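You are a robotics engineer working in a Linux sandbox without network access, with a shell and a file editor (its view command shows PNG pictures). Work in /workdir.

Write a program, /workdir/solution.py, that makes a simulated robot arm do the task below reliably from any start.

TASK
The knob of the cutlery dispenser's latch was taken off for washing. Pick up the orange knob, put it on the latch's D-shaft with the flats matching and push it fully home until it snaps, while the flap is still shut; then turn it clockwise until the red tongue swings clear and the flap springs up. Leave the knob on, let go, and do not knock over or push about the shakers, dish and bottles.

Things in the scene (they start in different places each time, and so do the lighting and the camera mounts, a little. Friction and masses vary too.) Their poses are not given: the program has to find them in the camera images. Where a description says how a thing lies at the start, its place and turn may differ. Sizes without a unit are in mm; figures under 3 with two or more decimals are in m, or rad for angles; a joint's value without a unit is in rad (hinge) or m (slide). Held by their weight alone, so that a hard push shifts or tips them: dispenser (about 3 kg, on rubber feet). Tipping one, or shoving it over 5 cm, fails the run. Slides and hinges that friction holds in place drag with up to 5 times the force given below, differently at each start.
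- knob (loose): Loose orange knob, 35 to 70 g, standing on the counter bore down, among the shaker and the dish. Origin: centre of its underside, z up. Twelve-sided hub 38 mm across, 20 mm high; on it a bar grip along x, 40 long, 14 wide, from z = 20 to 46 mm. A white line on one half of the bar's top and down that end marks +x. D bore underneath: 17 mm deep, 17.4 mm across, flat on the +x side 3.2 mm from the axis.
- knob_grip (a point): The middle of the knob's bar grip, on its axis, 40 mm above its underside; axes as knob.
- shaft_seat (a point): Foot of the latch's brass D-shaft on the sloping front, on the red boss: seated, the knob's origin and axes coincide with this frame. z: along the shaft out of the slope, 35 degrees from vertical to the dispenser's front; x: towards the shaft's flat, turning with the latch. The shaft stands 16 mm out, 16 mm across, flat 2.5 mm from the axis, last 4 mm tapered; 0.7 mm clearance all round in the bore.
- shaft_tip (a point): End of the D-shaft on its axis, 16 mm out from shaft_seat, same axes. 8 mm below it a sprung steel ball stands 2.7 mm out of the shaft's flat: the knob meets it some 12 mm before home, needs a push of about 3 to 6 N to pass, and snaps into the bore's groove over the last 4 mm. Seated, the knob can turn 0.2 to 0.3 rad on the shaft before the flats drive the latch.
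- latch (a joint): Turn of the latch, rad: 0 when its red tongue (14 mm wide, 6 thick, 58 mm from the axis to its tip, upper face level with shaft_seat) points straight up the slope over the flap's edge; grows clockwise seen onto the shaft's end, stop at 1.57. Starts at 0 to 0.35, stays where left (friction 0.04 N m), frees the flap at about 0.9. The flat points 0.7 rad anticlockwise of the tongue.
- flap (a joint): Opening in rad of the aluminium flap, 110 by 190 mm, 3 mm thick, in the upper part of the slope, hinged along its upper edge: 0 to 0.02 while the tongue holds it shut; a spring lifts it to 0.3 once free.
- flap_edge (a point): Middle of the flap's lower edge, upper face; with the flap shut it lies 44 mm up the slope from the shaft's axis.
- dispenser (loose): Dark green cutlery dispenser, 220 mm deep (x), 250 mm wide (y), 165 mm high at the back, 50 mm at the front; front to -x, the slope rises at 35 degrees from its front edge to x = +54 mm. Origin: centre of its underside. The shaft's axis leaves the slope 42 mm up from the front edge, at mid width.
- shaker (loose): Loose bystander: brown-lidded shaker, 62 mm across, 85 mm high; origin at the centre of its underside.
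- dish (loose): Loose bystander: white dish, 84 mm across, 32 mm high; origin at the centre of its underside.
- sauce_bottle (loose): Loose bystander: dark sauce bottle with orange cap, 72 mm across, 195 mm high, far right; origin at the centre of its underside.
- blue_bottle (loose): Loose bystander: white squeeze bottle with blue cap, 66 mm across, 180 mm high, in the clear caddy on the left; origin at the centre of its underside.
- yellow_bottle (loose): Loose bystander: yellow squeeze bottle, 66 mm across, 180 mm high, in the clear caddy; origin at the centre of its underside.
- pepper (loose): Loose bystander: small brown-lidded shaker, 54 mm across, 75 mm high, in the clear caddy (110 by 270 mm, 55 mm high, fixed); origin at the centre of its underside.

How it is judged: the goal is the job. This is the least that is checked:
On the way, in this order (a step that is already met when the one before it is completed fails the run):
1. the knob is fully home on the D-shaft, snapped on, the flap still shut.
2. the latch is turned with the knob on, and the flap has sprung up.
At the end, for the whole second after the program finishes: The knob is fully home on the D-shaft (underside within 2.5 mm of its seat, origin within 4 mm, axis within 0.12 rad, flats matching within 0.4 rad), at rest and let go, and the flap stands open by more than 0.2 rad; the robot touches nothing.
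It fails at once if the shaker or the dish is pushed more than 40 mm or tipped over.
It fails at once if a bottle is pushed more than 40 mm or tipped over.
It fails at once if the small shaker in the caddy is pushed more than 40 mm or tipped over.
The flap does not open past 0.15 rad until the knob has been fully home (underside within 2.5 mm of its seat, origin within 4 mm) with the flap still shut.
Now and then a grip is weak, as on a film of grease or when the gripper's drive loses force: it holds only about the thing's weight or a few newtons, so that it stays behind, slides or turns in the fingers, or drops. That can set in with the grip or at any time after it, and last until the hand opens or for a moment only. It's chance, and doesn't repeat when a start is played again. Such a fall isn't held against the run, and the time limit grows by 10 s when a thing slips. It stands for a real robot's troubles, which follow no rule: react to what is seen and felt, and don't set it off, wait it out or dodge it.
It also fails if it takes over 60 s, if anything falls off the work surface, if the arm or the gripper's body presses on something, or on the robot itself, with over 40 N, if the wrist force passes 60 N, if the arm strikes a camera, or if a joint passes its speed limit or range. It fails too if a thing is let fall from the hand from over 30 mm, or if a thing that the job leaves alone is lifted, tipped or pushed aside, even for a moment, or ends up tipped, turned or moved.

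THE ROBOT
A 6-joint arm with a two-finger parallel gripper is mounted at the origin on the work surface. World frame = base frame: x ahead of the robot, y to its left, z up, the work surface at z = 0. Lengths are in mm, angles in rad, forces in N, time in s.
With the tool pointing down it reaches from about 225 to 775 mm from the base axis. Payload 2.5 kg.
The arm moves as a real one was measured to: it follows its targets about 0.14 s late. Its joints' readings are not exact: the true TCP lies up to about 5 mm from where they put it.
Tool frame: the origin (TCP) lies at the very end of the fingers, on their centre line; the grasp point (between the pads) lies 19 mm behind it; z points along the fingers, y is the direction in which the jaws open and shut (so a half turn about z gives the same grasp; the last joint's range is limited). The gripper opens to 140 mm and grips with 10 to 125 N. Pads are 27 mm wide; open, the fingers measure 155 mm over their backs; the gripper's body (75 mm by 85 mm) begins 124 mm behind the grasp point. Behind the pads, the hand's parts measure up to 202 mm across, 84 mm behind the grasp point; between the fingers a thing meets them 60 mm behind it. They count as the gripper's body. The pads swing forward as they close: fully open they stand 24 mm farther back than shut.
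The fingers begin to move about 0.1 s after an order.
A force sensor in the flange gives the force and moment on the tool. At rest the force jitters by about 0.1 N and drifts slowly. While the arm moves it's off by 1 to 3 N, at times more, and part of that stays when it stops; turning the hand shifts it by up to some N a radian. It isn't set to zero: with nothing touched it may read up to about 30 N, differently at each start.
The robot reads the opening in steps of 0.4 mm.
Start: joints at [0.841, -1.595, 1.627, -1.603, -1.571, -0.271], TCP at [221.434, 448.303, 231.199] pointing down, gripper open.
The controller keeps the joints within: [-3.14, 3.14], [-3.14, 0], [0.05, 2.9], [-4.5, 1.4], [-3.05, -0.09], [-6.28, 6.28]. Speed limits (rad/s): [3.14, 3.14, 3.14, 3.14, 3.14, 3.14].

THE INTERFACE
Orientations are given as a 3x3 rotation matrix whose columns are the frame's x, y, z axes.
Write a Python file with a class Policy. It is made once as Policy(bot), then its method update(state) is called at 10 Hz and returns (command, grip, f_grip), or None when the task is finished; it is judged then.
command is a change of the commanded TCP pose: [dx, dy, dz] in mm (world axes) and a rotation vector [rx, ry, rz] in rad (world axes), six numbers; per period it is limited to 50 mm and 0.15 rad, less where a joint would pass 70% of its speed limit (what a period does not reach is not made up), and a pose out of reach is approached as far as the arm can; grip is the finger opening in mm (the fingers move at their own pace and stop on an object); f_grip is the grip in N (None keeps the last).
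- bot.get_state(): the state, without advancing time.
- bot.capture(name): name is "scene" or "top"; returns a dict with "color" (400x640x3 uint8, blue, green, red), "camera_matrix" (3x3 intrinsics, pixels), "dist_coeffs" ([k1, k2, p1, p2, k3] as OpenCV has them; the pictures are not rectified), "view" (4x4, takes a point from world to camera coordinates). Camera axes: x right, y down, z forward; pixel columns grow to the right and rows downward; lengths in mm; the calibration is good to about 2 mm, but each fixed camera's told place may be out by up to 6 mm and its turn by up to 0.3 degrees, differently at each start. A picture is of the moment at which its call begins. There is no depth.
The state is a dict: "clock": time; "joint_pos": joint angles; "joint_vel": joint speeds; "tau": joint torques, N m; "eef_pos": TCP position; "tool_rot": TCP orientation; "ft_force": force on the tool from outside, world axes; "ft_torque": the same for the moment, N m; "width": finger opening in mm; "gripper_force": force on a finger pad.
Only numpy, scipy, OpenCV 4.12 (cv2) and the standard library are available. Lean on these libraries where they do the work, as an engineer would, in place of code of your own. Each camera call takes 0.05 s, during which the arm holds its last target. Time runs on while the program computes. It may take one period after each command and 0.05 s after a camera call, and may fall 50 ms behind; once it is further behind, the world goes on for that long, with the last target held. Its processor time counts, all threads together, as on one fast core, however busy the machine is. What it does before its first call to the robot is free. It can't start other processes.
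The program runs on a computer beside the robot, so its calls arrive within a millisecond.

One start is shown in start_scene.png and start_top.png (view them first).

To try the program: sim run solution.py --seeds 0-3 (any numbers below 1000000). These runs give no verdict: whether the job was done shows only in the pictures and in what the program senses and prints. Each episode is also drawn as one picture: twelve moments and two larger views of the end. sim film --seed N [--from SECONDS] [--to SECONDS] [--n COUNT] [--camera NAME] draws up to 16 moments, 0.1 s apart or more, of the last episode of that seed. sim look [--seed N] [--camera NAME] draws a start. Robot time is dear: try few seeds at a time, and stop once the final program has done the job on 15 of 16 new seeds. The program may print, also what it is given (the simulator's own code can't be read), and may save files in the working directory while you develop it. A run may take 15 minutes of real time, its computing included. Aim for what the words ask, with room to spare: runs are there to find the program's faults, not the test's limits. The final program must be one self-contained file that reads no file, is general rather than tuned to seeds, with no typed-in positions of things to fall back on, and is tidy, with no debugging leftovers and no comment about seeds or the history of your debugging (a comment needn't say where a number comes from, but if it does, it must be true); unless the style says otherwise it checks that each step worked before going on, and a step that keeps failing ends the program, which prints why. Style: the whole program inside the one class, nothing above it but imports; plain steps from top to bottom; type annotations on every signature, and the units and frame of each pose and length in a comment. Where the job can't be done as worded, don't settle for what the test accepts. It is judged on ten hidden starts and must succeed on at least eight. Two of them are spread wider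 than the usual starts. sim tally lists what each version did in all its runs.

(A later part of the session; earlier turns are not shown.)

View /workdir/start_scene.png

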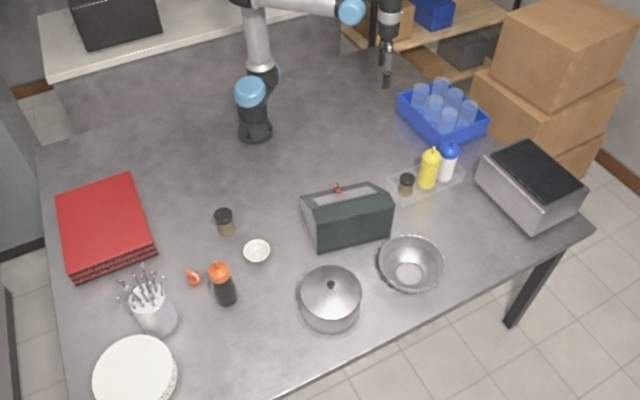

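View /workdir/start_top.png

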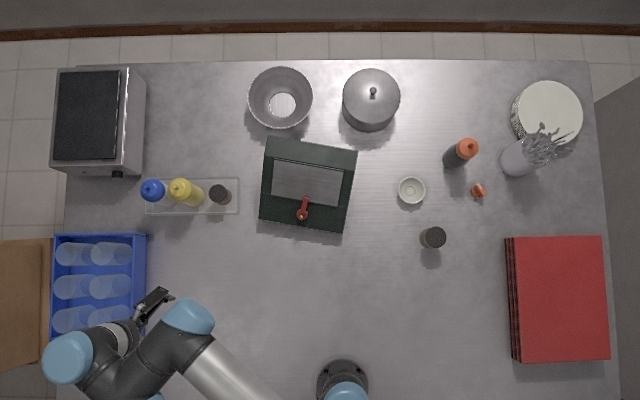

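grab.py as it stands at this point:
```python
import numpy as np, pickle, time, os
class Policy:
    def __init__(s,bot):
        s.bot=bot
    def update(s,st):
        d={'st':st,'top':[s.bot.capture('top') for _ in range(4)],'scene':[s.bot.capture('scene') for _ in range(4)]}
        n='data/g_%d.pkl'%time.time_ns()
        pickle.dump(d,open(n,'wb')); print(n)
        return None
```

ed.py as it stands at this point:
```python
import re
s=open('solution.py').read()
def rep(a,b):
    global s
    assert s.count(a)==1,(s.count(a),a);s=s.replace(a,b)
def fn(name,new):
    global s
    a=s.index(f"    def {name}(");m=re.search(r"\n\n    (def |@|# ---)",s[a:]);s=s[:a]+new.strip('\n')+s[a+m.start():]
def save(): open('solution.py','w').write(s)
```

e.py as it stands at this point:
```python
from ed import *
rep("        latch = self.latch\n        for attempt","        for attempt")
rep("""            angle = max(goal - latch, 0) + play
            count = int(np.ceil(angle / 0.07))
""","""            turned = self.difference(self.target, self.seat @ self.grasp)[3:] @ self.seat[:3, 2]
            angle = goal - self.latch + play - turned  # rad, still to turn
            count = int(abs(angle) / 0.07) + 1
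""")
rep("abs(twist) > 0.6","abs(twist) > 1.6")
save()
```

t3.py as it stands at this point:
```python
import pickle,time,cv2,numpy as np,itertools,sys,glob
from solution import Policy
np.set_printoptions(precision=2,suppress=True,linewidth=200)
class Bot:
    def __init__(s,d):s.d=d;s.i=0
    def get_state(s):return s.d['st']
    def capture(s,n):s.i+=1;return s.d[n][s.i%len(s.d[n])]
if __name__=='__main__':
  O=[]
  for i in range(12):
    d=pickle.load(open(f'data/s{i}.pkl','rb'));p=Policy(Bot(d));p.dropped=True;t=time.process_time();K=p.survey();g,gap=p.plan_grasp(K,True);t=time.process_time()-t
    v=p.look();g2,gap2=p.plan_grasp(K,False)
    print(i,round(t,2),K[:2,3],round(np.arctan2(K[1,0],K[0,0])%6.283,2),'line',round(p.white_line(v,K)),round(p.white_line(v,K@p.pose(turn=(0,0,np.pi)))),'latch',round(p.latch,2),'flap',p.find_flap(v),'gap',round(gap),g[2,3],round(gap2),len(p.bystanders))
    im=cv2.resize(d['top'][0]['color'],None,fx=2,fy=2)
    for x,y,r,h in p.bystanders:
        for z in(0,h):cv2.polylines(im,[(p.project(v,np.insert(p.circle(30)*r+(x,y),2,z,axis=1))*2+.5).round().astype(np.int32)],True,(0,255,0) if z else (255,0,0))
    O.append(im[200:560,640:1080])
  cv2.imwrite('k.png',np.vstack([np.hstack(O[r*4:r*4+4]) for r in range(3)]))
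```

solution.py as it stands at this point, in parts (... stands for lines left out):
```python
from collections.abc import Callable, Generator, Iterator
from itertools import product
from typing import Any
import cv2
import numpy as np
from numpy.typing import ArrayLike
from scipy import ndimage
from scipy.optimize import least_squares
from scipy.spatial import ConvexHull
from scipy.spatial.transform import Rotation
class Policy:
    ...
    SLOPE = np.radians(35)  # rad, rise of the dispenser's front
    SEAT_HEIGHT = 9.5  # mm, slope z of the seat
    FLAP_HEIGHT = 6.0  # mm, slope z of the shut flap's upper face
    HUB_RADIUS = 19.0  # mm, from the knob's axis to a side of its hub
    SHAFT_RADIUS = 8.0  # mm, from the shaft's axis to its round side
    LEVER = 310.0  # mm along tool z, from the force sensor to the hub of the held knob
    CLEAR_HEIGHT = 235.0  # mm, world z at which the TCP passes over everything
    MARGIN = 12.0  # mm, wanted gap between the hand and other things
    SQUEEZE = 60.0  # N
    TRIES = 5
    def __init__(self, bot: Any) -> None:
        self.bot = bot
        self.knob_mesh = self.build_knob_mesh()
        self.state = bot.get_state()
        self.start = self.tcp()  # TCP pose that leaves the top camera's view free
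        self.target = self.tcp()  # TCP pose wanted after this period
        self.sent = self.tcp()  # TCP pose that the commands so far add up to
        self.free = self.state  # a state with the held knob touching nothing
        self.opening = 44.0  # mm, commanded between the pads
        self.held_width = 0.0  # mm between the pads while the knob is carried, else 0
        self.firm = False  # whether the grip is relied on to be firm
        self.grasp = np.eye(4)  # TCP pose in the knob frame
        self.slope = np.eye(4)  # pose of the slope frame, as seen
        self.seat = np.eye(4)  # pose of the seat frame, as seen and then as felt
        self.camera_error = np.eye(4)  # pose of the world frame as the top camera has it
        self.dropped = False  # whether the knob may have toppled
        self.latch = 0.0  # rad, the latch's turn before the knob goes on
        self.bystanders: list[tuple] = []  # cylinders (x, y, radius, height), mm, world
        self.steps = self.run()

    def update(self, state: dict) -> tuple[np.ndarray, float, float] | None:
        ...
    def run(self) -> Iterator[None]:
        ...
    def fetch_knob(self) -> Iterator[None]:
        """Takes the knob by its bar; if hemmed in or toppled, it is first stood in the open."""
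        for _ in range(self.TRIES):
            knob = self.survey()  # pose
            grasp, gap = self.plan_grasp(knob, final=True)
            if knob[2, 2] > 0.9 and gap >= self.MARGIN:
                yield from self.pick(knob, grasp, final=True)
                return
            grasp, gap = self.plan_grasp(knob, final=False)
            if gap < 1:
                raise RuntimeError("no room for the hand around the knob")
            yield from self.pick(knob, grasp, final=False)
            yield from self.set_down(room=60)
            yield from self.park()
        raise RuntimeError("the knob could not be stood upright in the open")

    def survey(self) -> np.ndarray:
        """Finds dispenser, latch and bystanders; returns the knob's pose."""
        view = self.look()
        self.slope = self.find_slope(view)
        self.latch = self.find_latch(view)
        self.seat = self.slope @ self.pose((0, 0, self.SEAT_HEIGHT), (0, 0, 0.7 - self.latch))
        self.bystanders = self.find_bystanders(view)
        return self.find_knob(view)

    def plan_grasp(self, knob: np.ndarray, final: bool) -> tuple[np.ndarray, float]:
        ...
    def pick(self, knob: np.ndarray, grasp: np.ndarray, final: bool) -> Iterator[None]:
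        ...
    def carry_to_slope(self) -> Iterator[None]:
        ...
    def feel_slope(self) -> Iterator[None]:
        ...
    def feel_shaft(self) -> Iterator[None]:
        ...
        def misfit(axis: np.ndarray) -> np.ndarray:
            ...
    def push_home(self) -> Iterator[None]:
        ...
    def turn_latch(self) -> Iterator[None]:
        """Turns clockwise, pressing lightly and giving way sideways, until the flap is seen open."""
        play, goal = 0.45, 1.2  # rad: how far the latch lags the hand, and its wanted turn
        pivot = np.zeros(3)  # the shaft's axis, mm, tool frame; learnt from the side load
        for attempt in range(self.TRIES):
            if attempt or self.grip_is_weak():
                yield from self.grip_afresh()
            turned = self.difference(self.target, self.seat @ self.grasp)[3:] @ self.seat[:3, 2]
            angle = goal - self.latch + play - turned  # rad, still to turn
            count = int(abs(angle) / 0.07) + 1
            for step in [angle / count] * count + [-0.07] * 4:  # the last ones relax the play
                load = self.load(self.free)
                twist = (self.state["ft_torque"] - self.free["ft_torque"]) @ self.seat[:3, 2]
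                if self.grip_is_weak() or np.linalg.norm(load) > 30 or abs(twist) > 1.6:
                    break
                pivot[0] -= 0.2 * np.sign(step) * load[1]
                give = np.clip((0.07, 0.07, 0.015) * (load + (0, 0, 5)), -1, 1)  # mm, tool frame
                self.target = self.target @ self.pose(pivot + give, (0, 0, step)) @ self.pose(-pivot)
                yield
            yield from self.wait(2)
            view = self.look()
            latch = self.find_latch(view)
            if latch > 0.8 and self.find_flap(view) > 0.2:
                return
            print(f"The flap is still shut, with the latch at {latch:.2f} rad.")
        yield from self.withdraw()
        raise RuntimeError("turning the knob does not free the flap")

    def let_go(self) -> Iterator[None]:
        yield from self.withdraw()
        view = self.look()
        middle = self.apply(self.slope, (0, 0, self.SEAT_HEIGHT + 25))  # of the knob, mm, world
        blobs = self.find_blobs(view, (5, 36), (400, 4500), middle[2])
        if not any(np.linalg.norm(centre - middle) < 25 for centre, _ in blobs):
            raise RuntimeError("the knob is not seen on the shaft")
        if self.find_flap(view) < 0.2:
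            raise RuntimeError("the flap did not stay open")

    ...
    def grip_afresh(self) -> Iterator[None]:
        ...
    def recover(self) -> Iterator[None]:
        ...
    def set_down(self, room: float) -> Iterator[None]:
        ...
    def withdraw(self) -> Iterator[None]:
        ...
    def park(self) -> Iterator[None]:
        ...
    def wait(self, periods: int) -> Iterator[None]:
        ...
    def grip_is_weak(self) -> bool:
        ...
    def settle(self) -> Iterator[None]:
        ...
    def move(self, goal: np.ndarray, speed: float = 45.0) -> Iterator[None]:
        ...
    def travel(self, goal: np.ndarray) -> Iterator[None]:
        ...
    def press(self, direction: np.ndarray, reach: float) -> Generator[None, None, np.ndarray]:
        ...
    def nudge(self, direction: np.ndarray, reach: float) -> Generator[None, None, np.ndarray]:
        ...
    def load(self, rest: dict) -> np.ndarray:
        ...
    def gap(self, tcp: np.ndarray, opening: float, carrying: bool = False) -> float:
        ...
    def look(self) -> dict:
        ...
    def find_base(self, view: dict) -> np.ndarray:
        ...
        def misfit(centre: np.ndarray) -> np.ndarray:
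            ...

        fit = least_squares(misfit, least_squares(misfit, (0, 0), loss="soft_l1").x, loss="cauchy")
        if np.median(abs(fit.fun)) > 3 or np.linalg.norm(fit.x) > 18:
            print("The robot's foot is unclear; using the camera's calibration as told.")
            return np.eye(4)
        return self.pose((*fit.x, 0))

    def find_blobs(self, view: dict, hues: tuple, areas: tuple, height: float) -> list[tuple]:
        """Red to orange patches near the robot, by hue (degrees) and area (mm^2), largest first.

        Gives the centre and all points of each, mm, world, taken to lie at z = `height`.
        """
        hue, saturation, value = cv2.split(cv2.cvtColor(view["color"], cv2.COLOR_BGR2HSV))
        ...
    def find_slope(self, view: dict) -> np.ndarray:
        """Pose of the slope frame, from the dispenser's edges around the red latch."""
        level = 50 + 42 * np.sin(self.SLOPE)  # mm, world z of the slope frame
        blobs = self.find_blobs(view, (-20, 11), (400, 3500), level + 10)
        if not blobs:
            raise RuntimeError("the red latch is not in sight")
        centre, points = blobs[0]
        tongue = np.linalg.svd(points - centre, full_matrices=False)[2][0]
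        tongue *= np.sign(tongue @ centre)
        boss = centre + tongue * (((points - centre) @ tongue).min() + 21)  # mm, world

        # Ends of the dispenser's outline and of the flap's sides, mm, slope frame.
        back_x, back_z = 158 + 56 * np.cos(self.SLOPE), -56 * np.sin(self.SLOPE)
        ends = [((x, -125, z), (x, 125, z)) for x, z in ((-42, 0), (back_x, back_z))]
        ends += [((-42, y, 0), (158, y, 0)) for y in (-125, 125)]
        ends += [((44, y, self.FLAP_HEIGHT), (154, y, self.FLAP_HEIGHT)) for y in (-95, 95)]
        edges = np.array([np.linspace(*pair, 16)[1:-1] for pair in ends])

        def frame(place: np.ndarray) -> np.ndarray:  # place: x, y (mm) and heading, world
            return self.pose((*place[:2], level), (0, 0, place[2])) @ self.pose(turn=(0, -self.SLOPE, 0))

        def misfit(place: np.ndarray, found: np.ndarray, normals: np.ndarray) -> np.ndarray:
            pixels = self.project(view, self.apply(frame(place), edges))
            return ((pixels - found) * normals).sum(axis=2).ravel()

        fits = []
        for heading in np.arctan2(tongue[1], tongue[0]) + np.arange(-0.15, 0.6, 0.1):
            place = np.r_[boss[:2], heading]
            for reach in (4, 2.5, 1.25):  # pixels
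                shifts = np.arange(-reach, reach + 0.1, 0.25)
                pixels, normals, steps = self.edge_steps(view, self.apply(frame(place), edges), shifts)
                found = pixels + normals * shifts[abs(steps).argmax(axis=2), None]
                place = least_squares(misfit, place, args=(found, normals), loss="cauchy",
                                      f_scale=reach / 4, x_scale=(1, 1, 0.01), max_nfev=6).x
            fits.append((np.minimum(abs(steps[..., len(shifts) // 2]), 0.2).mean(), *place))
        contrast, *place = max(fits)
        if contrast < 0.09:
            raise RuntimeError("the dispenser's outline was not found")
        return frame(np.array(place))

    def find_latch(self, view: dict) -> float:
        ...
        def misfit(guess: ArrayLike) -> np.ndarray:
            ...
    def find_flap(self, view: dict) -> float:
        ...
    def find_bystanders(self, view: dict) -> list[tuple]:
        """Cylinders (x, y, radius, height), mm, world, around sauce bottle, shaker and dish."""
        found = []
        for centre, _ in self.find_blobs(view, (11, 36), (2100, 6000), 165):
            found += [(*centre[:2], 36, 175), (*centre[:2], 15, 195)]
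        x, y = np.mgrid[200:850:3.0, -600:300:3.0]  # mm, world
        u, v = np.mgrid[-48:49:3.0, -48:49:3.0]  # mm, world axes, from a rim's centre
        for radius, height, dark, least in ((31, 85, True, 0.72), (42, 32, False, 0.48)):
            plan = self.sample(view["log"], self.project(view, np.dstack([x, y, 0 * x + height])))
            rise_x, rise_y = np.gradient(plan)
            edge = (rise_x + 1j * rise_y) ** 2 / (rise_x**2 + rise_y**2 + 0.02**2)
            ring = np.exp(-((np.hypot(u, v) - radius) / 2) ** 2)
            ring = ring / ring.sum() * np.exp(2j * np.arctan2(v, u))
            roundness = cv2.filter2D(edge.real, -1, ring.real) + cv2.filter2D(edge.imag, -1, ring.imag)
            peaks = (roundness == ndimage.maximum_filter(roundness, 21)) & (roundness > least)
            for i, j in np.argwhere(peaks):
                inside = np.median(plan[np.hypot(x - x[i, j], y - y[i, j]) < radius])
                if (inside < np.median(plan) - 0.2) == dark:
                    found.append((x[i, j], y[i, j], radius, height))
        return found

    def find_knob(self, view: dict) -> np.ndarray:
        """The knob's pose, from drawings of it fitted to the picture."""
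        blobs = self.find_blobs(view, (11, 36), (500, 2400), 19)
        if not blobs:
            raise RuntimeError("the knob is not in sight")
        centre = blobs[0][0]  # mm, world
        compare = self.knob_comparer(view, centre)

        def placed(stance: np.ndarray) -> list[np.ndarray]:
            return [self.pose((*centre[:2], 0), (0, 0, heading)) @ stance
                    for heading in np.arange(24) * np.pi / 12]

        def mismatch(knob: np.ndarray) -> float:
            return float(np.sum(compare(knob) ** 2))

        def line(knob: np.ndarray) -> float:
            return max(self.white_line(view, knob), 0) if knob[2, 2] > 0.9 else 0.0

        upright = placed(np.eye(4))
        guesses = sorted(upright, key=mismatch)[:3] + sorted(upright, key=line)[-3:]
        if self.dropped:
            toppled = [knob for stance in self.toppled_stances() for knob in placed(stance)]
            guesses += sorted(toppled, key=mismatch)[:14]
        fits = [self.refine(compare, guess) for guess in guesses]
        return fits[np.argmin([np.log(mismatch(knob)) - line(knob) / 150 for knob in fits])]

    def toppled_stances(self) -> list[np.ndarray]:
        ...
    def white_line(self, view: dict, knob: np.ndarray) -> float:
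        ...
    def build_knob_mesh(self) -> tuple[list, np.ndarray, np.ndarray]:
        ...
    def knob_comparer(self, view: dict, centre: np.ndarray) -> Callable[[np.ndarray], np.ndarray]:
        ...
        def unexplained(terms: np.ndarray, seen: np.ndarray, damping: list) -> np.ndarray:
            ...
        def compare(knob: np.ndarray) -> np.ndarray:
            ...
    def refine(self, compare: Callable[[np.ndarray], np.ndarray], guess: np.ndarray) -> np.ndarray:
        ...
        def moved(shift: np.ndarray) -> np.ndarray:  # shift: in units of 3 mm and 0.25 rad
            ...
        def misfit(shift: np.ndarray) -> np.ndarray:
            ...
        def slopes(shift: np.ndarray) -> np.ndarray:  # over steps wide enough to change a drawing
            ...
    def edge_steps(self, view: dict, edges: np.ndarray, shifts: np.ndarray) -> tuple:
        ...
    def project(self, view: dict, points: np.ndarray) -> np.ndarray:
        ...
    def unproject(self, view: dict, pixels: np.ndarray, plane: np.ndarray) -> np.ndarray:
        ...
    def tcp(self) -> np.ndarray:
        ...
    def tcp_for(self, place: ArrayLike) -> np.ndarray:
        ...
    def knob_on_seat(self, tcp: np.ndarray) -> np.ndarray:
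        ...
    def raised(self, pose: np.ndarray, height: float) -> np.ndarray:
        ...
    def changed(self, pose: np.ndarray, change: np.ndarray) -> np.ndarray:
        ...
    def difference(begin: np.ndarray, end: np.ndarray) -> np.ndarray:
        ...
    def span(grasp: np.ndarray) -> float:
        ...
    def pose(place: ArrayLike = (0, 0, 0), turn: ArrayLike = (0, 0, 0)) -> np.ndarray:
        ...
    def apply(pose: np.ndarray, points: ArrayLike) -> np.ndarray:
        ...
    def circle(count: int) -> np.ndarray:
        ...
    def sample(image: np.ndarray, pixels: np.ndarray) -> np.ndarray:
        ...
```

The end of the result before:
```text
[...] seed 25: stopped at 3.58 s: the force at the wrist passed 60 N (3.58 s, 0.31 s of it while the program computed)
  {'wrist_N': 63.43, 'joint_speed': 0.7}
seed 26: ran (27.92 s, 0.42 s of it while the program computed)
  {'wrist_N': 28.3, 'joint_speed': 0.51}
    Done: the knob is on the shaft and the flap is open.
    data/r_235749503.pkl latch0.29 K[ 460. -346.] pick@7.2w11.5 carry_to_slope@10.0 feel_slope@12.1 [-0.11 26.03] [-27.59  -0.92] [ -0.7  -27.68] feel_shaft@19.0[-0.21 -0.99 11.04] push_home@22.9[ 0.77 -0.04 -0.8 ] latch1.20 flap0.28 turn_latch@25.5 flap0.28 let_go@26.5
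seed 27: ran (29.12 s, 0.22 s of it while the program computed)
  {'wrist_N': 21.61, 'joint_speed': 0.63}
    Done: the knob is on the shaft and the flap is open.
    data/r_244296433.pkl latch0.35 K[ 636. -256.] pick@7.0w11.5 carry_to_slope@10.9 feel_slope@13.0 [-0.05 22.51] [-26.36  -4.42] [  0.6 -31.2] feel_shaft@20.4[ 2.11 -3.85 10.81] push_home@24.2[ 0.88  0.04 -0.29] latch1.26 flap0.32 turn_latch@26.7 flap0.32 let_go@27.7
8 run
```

```bash
cd /workdir; cp $(ls -t pics/film_*_25.png | head -1) k.png; sim run grab.py --seeds 25 | grep data; mv data/g_*.pkl data/s25.pkl; cat > t5.py <<'E'
from t3 import *
p=Policy(Bot(pickle.load(open('data/s25.pkl','rb'))));p.camera_error=p.find_base(p.look());K=p.survey();print(K,p.slope,np.array(p.bystanders),sep='\n')
for f in(True,False):g,gap=p.plan_grasp(K,f);print(K@g,gap,p.difference(p.target,K@g))
E
python3 t5.py
```

View /workdir/k.png

```text
    data/g_1799217304284823559.pkl
[[   0.55   -0.83    0.    729.65]
 [   0.83    0.55    0.   -417.93]
 [   0.      0.      1.      0.  ]
 [   0.      0.      0.      1.  ]]
[[  0.82   0.08  -0.57 505.9 ]
 [ -0.06   1.     0.04  36.86]
 [  0.57   0.     0.82  74.09]
 [  0.     0.     0.     1.  ]]
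[[ 446. -159.   31.   85.]
 [ 509. -354.   42.   32.]]
[[   0.55    0.83   -0.    729.65]
 [   0.83   -0.55   -0.   -417.93]
 [  -0.      0.     -1.     28.  ]
 [   0.      0.      0.      1.  ]] 151.3545762026952 [ 508.22 -866.24 -203.19    0.     -0.     -0.13]
[[   0.83   -0.55   -0.    729.65]
 [  -0.55   -0.83    0.   -417.93]
 [  -0.      0.     -1.     28.  ]
 [   0.      0.      0.      1.  ]] 164.37021528871048 [ 508.22 -866.24 -203.19   -0.     -0.     -1.7 ]
```

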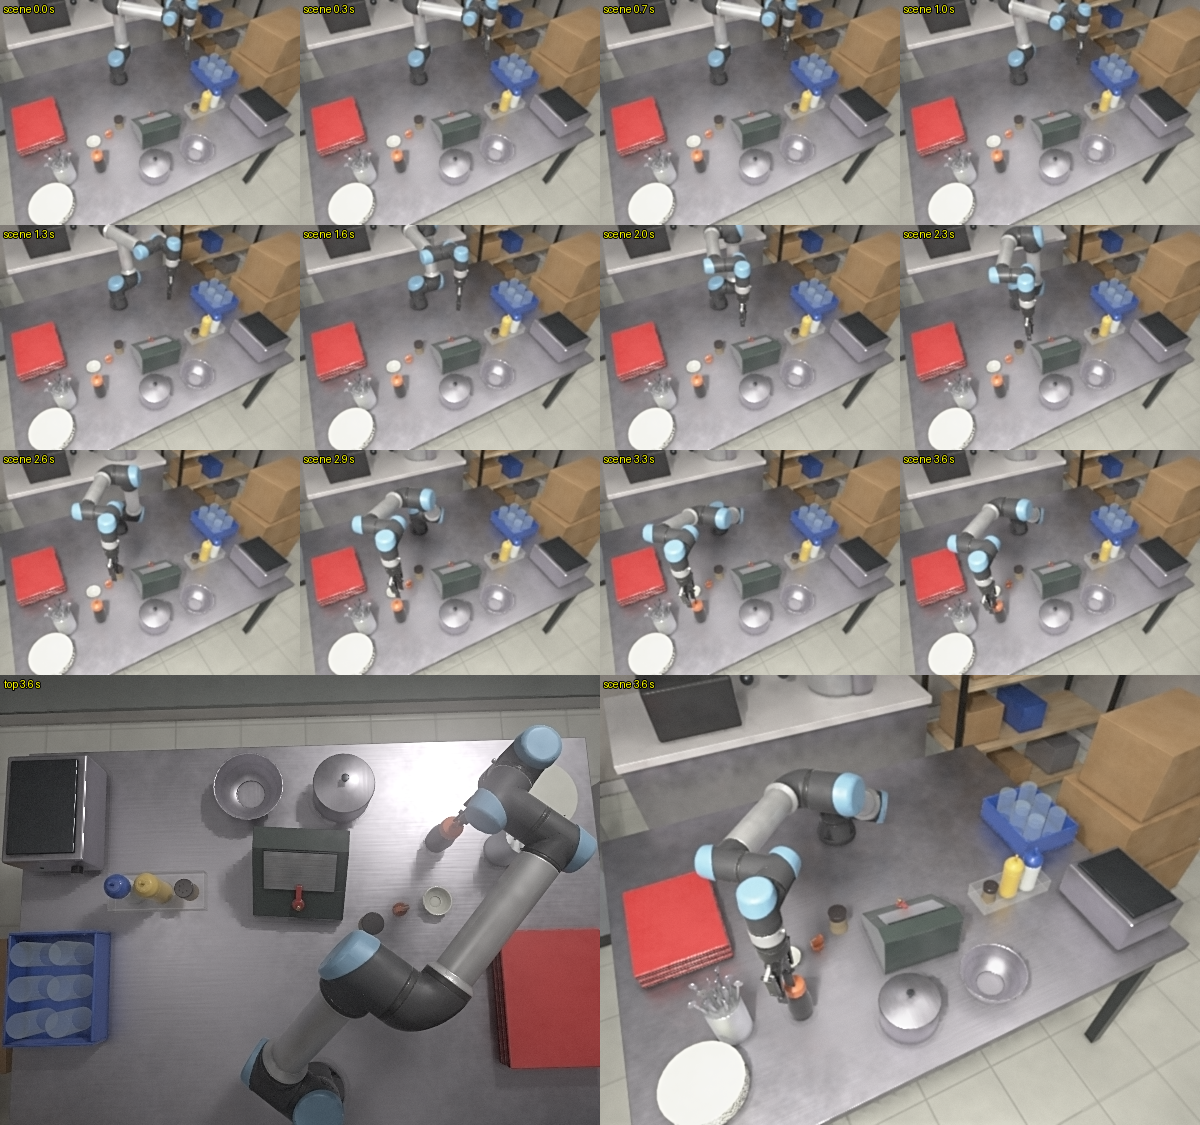

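```bash
cd /workdir; python3 - <<'E'
import pickle,cv2,numpy as np
im=pickle.load(open('data/s25.pkl','rb'))['top'][0]['color'][90:260,250:520];f=im.astype(int)
cv2.imwrite('k.png',cv2.resize(np.vstack([im,np.dstack([((f[...,2]-f[...,0])*3).clip(0,255).astype(np.uint8)]*3)]),None,fx=4,fy=4,interpolation=0))
E
time sim look --seed 100 --camera top; python3 -c "
import cv2,glob
for f in glob.glob('pics/*look*')+glob.glob('pics/start*'):print(f,cv2.imread(f).shape)"; ls -t pics|head -2
```

View /workdir/k.png

```text
picture: /workdir/pics/look_1.png
pics/look_1.png (400, 640, 3)
look_1.png
film_33_27.png

real	0m3.888s
user	0m0.052s
sys	0m0.016s
```

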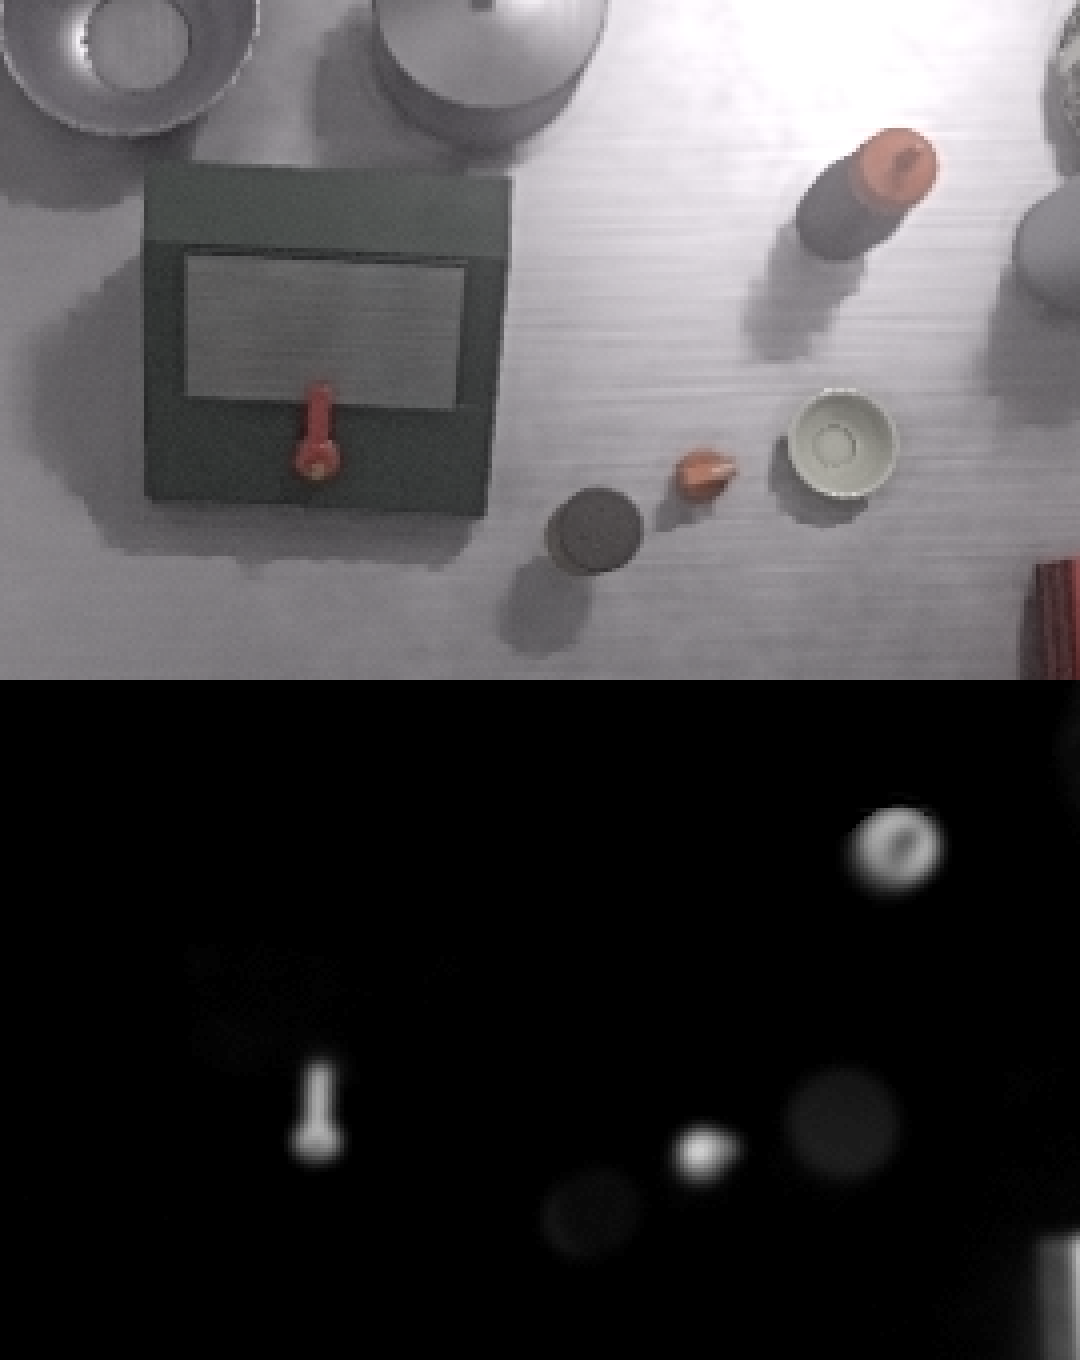

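```bash
cd /workdir; mkdir -p looks; for i in $(seq 100 179); do f=$(sim look --seed $i --camera top | awk '{print $2}'); cp $f looks/$i.png; done
cat > e.py <<'E'
from ed import *
fn("find_blobs",'''
    def find_blobs(self, view: dict, hues: tuple, height: float) -> list[tuple]:
        """Small patches near the robot with a red to orange hue (degrees), largest first.

        Gives the centre and all points of each, mm, world, taken to lie at z = `height`.
        Glare adds grey, so patches are cut out by red less blue, at half their own peak.
        """
        hue = (cv2.cvtColor(view["color"], cv2.COLOR_BGR2HSV)[..., 0] + 180) % 360 - 180
        warmth = view["color"][..., 2] - view["color"][..., 0]
        _, labels, stats, _ = cv2.connectedComponentsWithStats((warmth > 16).astype(np.uint8))
        sizes = stats[:, cv2.CC_STAT_AREA]
        blobs = []
        for label in np.flatnonzero((sizes > 50) & (sizes < 1500)):
            patch = warmth * (labels == label)
            rows, columns = np.nonzero(patch > patch.max() / 2)
            points = self.unproject(view, np.c_[columns, rows], self.pose((0, 0, height)))
            x, y, _ = centre = points.mean(axis=0)
            if (patch.max() > 27 and hues[0] < np.median(hue[rows, columns]) <= hues[1]
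                    and 100 < x < 950 and abs(y) < 650):
                blobs.append((centre, points))
        return [blobs[i] for i in np.argsort([-len(points) for _, points in blobs])]
''')
rep("(5, 36), (400, 4500), middle","(7, 32), middle")
rep("(-20, 11), (400, 3500), level","(-20, 11), level")
rep("(11, 36), (2100, 6000), 165):","(11, 32), 165)[:1]:")
rep("(11, 36), (500, 2400), 19)","(11, 32), 19)[1:]  # the largest is the sauce bottle's cap")
save()
E
python3 e.py; cat > t6.py <<'E'
from t3 import *
d0=pickle.load(open('data/s0.pkl','rb'));O=[]
for f in sorted(glob.glob('looks/*.png')):
    im=cv2.imread(f);p=Policy(Bot(dict(st=d0['st'],top=[dict(d0['top'][0],color=im)])));v=p.look()
    hue=(cv2.cvtColor(v["color"],cv2.COLOR_BGR2HSV)[...,0]+180)%360-180;w=v['color'][...,2]-v['color'][...,0]
    B=[(len(q),int(np.median(p.sample(hue,p.project(v,q)))),int(p.sample(w,p.project(v,q)).max())) for c,q in p.find_blobs(v,(-30,42),19)]
    try:K=p.survey()
    except RuntimeError as e:print(f,B,e);continue
    by=np.array(p.bystanders);by=by[(by[:,1]<0)&(by[:,1]>-500)&(by[:,0]<760)]
    print(f[6:9],B,'line',round(p.white_line(v,K)),round(p.white_line(v,K@p.pose(turn=(0,0,np.pi)))),'la %.2f'%p.latch,p.find_flap(v),'gap',round(p.plan_grasp(K,True)[1]),round(p.plan_grasp(K,False)[1]),'r',int(np.hypot(*K[:2,3])),(by[:,3]==85).sum(),(by[:,3]==32).sum())
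    u=p.project(v,p.apply(K,[(0,0,20),(24,0,46),(34,0,46)]));o=u[0].round();c=cv2.resize(cv2.getRectSubPix(im,(29,29),tuple(o)),None,fx=6,fy=6,interpolation=2)
    cv2.polylines(c,[((u[1:]-o+14.5)*6).astype(np.int32)],False,(0,255,0),2);cv2.putText(c,f[6:9],(2,14),0,.5,(255,255,0));O.append(c)
O+=[O[0]*0]*(80-len(O));cv2.imwrite('k.png',np.vstack([np.hstack(O[r*10:r*10+10]) for r in range(8)]))
E
OMP_NUM_THREADS=1 python3 t6.py
```

View /workdir/k.png

```text
100 [(347, 19, 86), (129, 18, 75), (126, 0, 55)] line 33 4 la 0.37 0.0 gap 29 29 r 708 1 1
101 [(355, 17, 85), (162, 1, 66), (124, 16, 72)] line 36 1 la 0.12 0.02 gap 47 47 r 624 1 1
102 [(290, 16, 69), (147, 2, 51), (79, 16, 49)] line 24 -5 la 0.29 0.0 gap 33 33 r 553 0 1
103 [(370, 20, 94), (147, 1, 81), (137, 19, 77), (105, 36, 28)] line 45 2 la 0.31 0.0 gap 184 184 r 495 1 0
104 [(341, 19, 95), (148, 1, 78), (114, 18, 79)] line 32 3 la 0.11 0.02 gap 70 70 r 508 1 1
105 [(340, 15, 90), (161, 0, 71), (133, 15, 76)] line 40 1 la 0.13 0.0 gap 117 88 r 439 1 1
106 [(345, 17, 85), (146, 2, 69), (129, 17, 75)] line 47 4 la 0.14 0.0 gap 56 56 r 578 1 1
107 [(339, 19, 89), (167, 3, 53), (120, 17, 77)] line 34 3 la 0.25 0.0 gap 71 73 r 723 1 1
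108 [(344, 21, 81), (162, 2, 70), (130, 20, 68)] line 44 1 la 0.15 0.0 gap 15 15 r 584 1 1
109 [(327, 19, 92), (156, 2, 77), (97, 18, 80)] line 33 3 la 0.22 0.0 gap 38 38 r 689 1 1
110 [(316, 18, 89), (158, 1, 72), (131, 16, 52)] line 24 3 la 0.32 0.0 gap 24 24 r 612 1 1
111 [(317, 18, 102), (145, 1, 87), (91, 17, 90)] line 43 4 la 0.25 0.02 gap 44 44 r 576 1 1
112 [(344, 18, 89), (150, 1, 69), (131, 18, 82)] line 54 7 la 0.03 0.02 gap 59 59 r 654 1 1
113 [(342, 17, 85), (150, 2, 53), (117, 16, 63), (90, 39, 28)] line 45 -1 la 0.11 0.0 gap 11 29 r 609 1 1
114 [(350, 17, 86), (165, 0, 56), (144, 17, 74)] line 41 4 la 0.21 0.02 gap 139 139 r 683 1 1
115 [(354, 18, 93), (160, 3, 67), (106, 18, 87)] line 46 2 la -0.01 0.0 gap 52 52 r 585 1 1
116 [(365, 19, 88), (154, 1, 73), (119, 18, 71)] line 36 3 la 0.17 0.02 gap 60 60 r 545 1 1
117 [(300, 21, 91), (159, 2, 56), (114, 20, 77)] line 26 4 la 0.05 0.0 gap 64 64 r 693 1 1
118 [(362, 20, 96), (147, 1, 85), (130, 20, 77)] line 32 2 la 0.12 0.0 gap 15 19 r 649 1 1
119 [(360, 19, 91), (145, 3, 76), (132, 18, 77)] line 45 2 la 0.10 0.02 gap 11 18 r 718 1 1
120 [(319, 20, 90), (140, 0, 73), (100, 19, 79)] line 25 5 la 0.05 0.02 gap 39 39 r 560 1 1
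121 [(329, 16, 88), (160, 0, 58), (114, 15, 76)] line 46 1 la 0.25 0.0 gap 42 42 r 578 1 1
122 [(379, 41, 60), (321, 14, 78), (150, 1, 53), (84, 13, 64)] line 39 2 la 0.27 0.0 gap 35 35 r 728 1 1
123 [(326, 15, 95), (150, 0, 79), (115, 15, 75)] line 48 6 la 0.11 0.0 gap 18 25 r 589 1 1
124 [(340, 20, 85), (146, 1, 68), (121, 19, 65)] line 36 5 la 0.25 0.0 gap 12 13 r 726 2 1
125 [(354, 19, 74), (148, 18, 56), (148, 2, 60)] line 37 1 la 0.20 0.0 gap 29 29 r 744 1 1
126 [(331, 21, 82), (149, 2, 64), (103, 20, 73)] line 33 1 la -0.01 0.02 gap 13 24 r 569 1 1
127 [(312, 20, 78), (160, 2, 60), (127, 19, 62)] line 34 2 la 0.07 0.0 gap 40 41 r 667 1 1
128 [(332, 20, 98), (147, 2, 84), (117, 20, 78)] line 43 2 la 0.01 0.06 gap 18 24 r 597 1 1
129 [(335, 18, 97), (151, 3, 73), (120, 17, 83)] line 31 3 la 0.30 0.04 gap 98 98 r 694 1 1
130 [(333, 17, 86), (148, 1, 68), (112, 15, 75)] line 41 3 la 0.33 0.02 gap 20 20 r 499 1 1
131 [(353, 20, 102), (151, 2, 77), (137, 19, 76)] line 37 2 la 0.21 0.02 gap 5 16 r 741 1 1
132 [(331, 18, 90), (160, 2, 70), (122, 17, 76)] line 45 3 la 0.32 0.0 gap 34 34 r 602 1 1
133 [(336, 18, 88), (146, 3, 69), (131, 18, 84)] line 38 4 la 0.39 0.0 gap 87 87 r 711 1 1
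134 [(315, 18, 99), (146, 0, 75), (112, 16, 69)] line 26 -8 la 0.10 0.0 gap 17 20 r 582 1 1
135 [(345, 16, 98), (153, 1, 85), (128, 15, 68)] line 43 1 la 0.04 0.0 gap 110 110 r 444 1 1
136 [(367, 19, 97), (132, 17, 75), (128, -1, 49)] line 37 5 la 0.31 0.02 gap 24 23 r 633 1 1
137 [(326, 19, 81), (154, 3, 59), (114, 18, 76)] line 58 3 la 0.12 0.02 gap 135 135 r 610 1 1
138 [(331, 41, 65), (319, 16, 79), (156, 2, 59), (124, 15, 62)] line 45 3 la 0.36 0.0 gap 90 90 r 494 1 1
139 [(342, 20, 99), (158, 2, 71), (129, 19, 85)] line 40 1 la 0.39 0.0 gap 24 52 r 531 1 1
140 [(334, 18, 95), (160, 2, 71), (107, 17, 80)] line 35 1 la 0.23 0.0 gap 86 86 r 710 1 1
141 [(376, 22, 85), (159, 2, 70), (109, 21, 74)] line 33 1 la 0.07 0.0 gap 24 24 r 677 1 1
142 [(431, 41, 76), (364, 19, 89), (157, 1, 72), (121, 18, 77)] line 27 3 la 0.27 0.02 gap 23 23 r 710 1 1
143 [(337, 19, 73), (154, 2, 59), (110, 18, 63)] line 27 1 la 0.27 0.0 gap 69 69 r 635 1 1
144 [(342, 19, 95), (151, 2, 67), (125, 18, 83)] line 42 2 la 0.37 0.0 gap 29 29 r 520 1 1
145 [(361, 19, 92), (155, 1, 57), (129, 18, 80)] line 32 5 la 0.30 0.0 gap 24 24 r 550 1 1
146 [(333, 20, 89), (155, 1, 60), (128, 20, 79)] line 30 3 la 0.00 0.0 gap 9 15 r 686 1 1
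147 [(310, 21, 88), (153, 1, 63), (99, 20, 68)] line 8 2 la 0.32 0.0 gap 15 30 r 579 0 1
148 [(299, 17, 94), (158, 1, 65), (104, 16, 78)] line 43 6 la 0.09 0.0 gap 130 130 r 597 1 1
149 [(308, 20, 92), (151, 2, 64), (105, 18, 56)] line -10 -9 la 0.12 0.0 gap 56 56 r 680 1 1
150 [(357, 17, 107), (161, 3, 58), (127, 17, 90), (86, 35, 28)] line 35 4 la 0.27 0.02 gap 149 149 r 455 1 1
151 [(333, 16, 82), (153, 1, 50), (117, 15, 66)] line 40 1 la 0.23 0.0 gap 16 33 r 529 1 1
152 [(328, 20, 87), (151, 2, 67), (115, 20, 78)] line 42 2 la 0.16 0.02 gap 96 96 r 613 1 1
153 [(318, 15, 88), (153, 1, 67), (120, 13, 65)] line 31 1 la 0.20 0.02 gap 134 154 r 443 1 1
154 [(328, 17, 94), (153, 1, 78), (118, 17, 74)] line 38 -4 la 0.32 0.0 gap 65 65 r 608 1 1
155 [(330, 19, 83), (155, 3, 56), (120, 18, 75)] line 29 3 la 0.11 0.0 gap 35 35 r 616 1 1
156 [(316, 19, 83), (148, 2, 68), (103, 18, 65)] line 37 1 la 0.17 0.0 gap 20 21 r 520 1 1
157 [(456, 41, 82), (346, 15, 91), (150, 0, 87), (121, 15, 84)] line 45 1 la 0.12 0.0 gap 18 51 r 698 1 1
158 [(357, 18, 95), (152, 2, 62), (134, 17, 83)] line 47 2 la 0.13 0.0 gap 67 67 r 529 1 1
159 [(316, 17, 95), (146, 1, 60), (116, 17, 89)] line 47 3 la 0.33 0.04 gap 26 26 r 570 1 1
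160 [(292, 17, 65), (159, 0, 50), (125, 17, 63)] line 35 3 la 0.23 0.02 gap 113 113 r 457 1 1
161 [(321, 19, 97), (157, 2, 65), (124, 18, 83)] line 44 3 la 0.28 0.02 gap 72 32 r 583 1 1
162 [(354, 19, 100), (152, 2, 75), (140, 18, 82)] line 52 1 la 0.01 0.0 gap 47 47 r 661 1 1
163 [(326, 17, 88), (146, 2, 72), (108, 16, 76)] line 39 2 la 0.18 0.04 gap 55 55 r 590 1 1
164 [(354, 17, 88), (150, 3, 58), (117, 17, 79)] line 52 4 la 0.08 0.06 gap 57 57 r 543 1 1
165 [(355, 19, 81), (142, 1, 63), (121, 18, 72)] line 30 4 la 0.33 0.0 gap 28 28 r 693 1 1
166 [(337, 17, 90), (151, 2, 65), (116, 16, 71)] line 44 -2 la 0.07 0.0 gap 62 24 r 671 1 1
167 [(306, 21, 86), (154, 1, 62), (97, 20, 72)] line 34 6 la 0.24 0.02 gap 60 60 r 528 0 1
168 [(348, 20, 94), (156, 1, 71), (116, 18, 79), (70, 34, 27)] line 27 5 la 0.15 0.0 gap 18 18 r 512 1 1
169 [(332, 18, 87), (138, 0, 75), (125, 16, 66)] line 45 -2 la 0.03 0.02 gap 100 96 r 459 1 1
170 [(308, 16, 93), (147, 0, 68), (102, 14, 73)] line 22 3 la 0.05 0.0 gap 81 81 r 706 1 1
171 [(348, 19, 73), (140, 2, 56), (123, 16, 45)] line 21 3 la 0.30 0.0 gap 108 108 r 486 1 1
172 [(351, 21, 105), (151, 1, 87), (116, 20, 96)] line 40 4 la 0.19 0.0 gap 106 106 r 570 1 1
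173 [(292, 19, 76), (147, 2, 56), (95, 18, 51)] line 26 1 la 0.09 0.0 gap 44 44 r 498 0 1
174 [(342, 15, 81), (151, 1, 65), (138, 14, 64)] line 31 3 la 0.11 0.0 gap 21 24 r 608 1 1
175 [(329, 16, 86), (160, 2, 66), (115, 16, 79)] line 48 3 la 0.07 0.02 gap 78 78 r 598 1 1
176 [(328, 18, 86), (151, 0, 68), (113, 17, 69)] line 29 -2 la 0.06 0.0 gap 35 35 r 616 1 1
177 [(354, 19, 90), (153, 1, 58), (119, 18, 74)] line 37 0 la 0.25 0.0 gap 18 18 r 592 1 1
178 [(304, 16, 92), (147, 1, 60), (101, 15, 76)] line 47 2 la -0.00 0.0 gap 6 8 r 506 0 1
179 [(339, 16, 98), (146, 1, 72), (120, 15, 84)] line 41 1 la 0.24 0.02 gap 17 29 r 570 1 1
```

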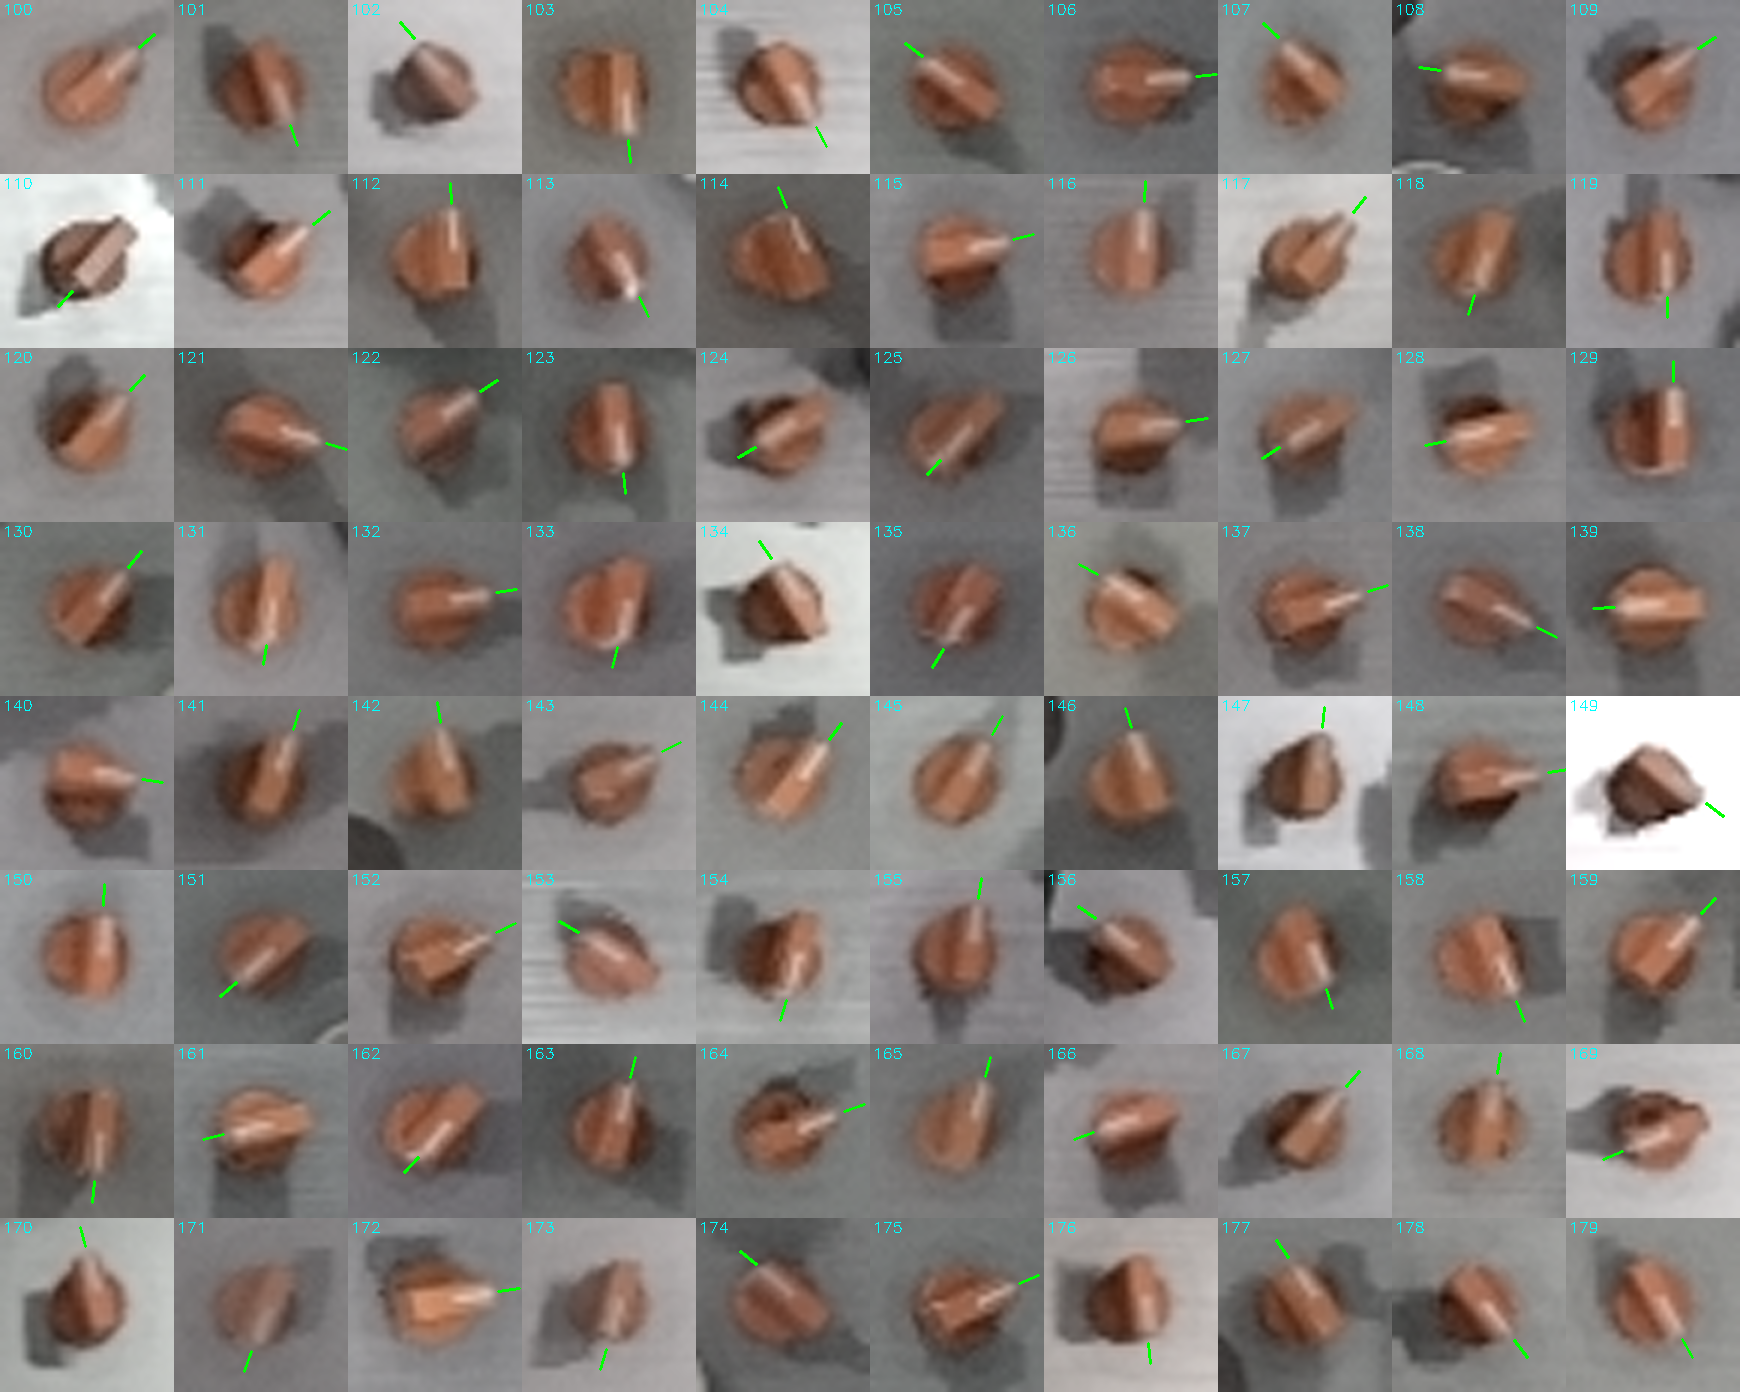

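```bash
cd /workdir; cat > e.py <<'E'
from ed import *
import ed
rep("(7, 32), middle","(6, 28), middle")
rep("(-20, 11), level","(-20, 9), level")
ed.s=ed.s.replace("(11, 32)","(9, 28)")
rep("patch.max() > 27","patch.max() > 30")
rep("for radius, height, dark, least in ((31, 85, True, 0.72), (42, 32, False, 0.48)):","for radius, height, least in ((31, 85, 0.72), (42, 32, 0.48)):  # least: share of a full rim")
rep("""                inside = np.median(plan[np.hypot(x - x[i, j], y - y[i, j]) < radius])
                if (inside < np.median(plan) - 0.2) == dark:
""","""                beyond = np.hypot(x - x[i, j], y - y[i, j]) - radius  # mm outside the rim
                shade = np.median(plan[abs(beyond - 30) < 10]) - np.median(plan[beyond < 0])
                if shade > 0.1 if height > 50 else shade < 0.3:  # the shaker's lid is dark
""")
rep("""        \"\"\"Takes the knob by its bar; if hemmed in or toppled, it is first stood in the open.\"\"\"
        for _ in range(self.TRIES):
            knob = self.survey()  # pose
            grasp, gap = self.plan_grasp(knob, final=True)
            if knob[2, 2] > 0.9 and gap >= self.MARGIN:
""","""        \"\"\"Takes the knob by its bar; hemmed in, toppled or in glare, it is first stood in the open.\"\"\"
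        for shifts in range(self.TRIES):
            view = self.look()
            knob = self.survey(view)  # pose
            grasp, gap = self.plan_grasp(knob, final=True)
            legible = shifts > 0 or self.white_line(view, knob) > 12
            if knob[2, 2] > 0.9 and gap >= self.MARGIN and legible:
""")
rep("def survey(self)","def survey(self, view: dict)")
rep("""        view = self.look()
        self.slope =""","""        self.slope =""")
save()
E
python3 e.py; sed -i 's/p.survey()/p.survey(p.look())/' t3.py t5.py t6.py; OMP_NUM_THREADS=1 python3 t6.py | grep -v ' 1 1$'; python3 t5.py | head -14; cat > t7.py <<'E'
from t3 import *
for i in range(12):
    d=pickle.load(open(f'data/s{i}.pkl','rb'));p=Policy(Bot(d));v=p.look();s=Policy(Bot(dict(st=d['st'],top=d['scene']))).look()
    r=[]
    for h in range(130,200,3):
        a=p.find_blobs(v,(9,28),h)[0][0];r.append((min(np.linalg.norm(a-b) for b,_ in p.find_blobs(s,(5,32),h)).round(1),h))
    print(min(r)[1],end=' ')
E
python3 t7.py
```

```text
103 [(370, 20, 94), (147, 1, 81), (137, 19, 77)] line 45 2 la 0.31 0.0 gap 184 184 r 495 1 0
110 [(316, 18, 89), (158, 1, 72), (131, 16, 52)] line 24 3 la 0.32 0.0 gap 24 24 r 612 2 0
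117 [(300, 21, 91), (159, 2, 56), (114, 20, 77)] line 26 4 la 0.05 0.0 gap 64 64 r 693 2 1
119 [(360, 19, 91), (145, 3, 76), (132, 18, 77)] line 45 2 la 0.10 0.02 gap 11 18 r 718 2 1
124 [(340, 20, 85), (146, 1, 68), (121, 19, 65)] line 36 5 la 0.25 0.0 gap 12 13 r 726 2 1
143 [(337, 19, 73), (154, 2, 59), (110, 18, 63)] line 27 1 la 0.27 0.0 gap 69 69 r 635 2 0
147 [(310, 21, 88), (153, 1, 63), (99, 20, 68)] line 8 2 la 0.32 0.0 gap 121 121 r 579 1 0
149 [(308, 20, 92), (151, 2, 64), (105, 18, 56)] line -10 -9 la 0.12 0.0 gap 56 56 r 680 2 1
156 [(316, 19, 83), (148, 2, 68), (103, 18, 65)] line 37 1 la 0.17 0.0 gap 20 21 r 520 2 1
170 [(308, 16, 93), (147, 0, 68), (102, 14, 73)] line 22 3 la 0.05 0.0 gap 81 81 r 706 1 0
[[   0.24    0.97    0.    490.64]
 [  -0.97    0.24    0.   -250.59]
 [   0.      0.      1.      0.  ]
 [   0.      0.      0.      1.  ]]
[[  0.82   0.08  -0.57 505.87]
 [ -0.06   1.     0.05  36.85]
 [  0.57   0.     0.82  74.09]
 [  0.     0.     0.     1.  ]]
[[ 684.61 -364.48   36.    175.  ]
 [ 684.61 -364.48   15.    195.  ]
 [ 446.   -159.     31.     85.  ]
 [ 509.   -354.     42.     32.  ]]
[[  -0.24    0.97    0.    490.64]
 [   0.97    0.24   -0.   -250.59]
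157 133 151 148 145 142 142 148 142 154 151 142
```

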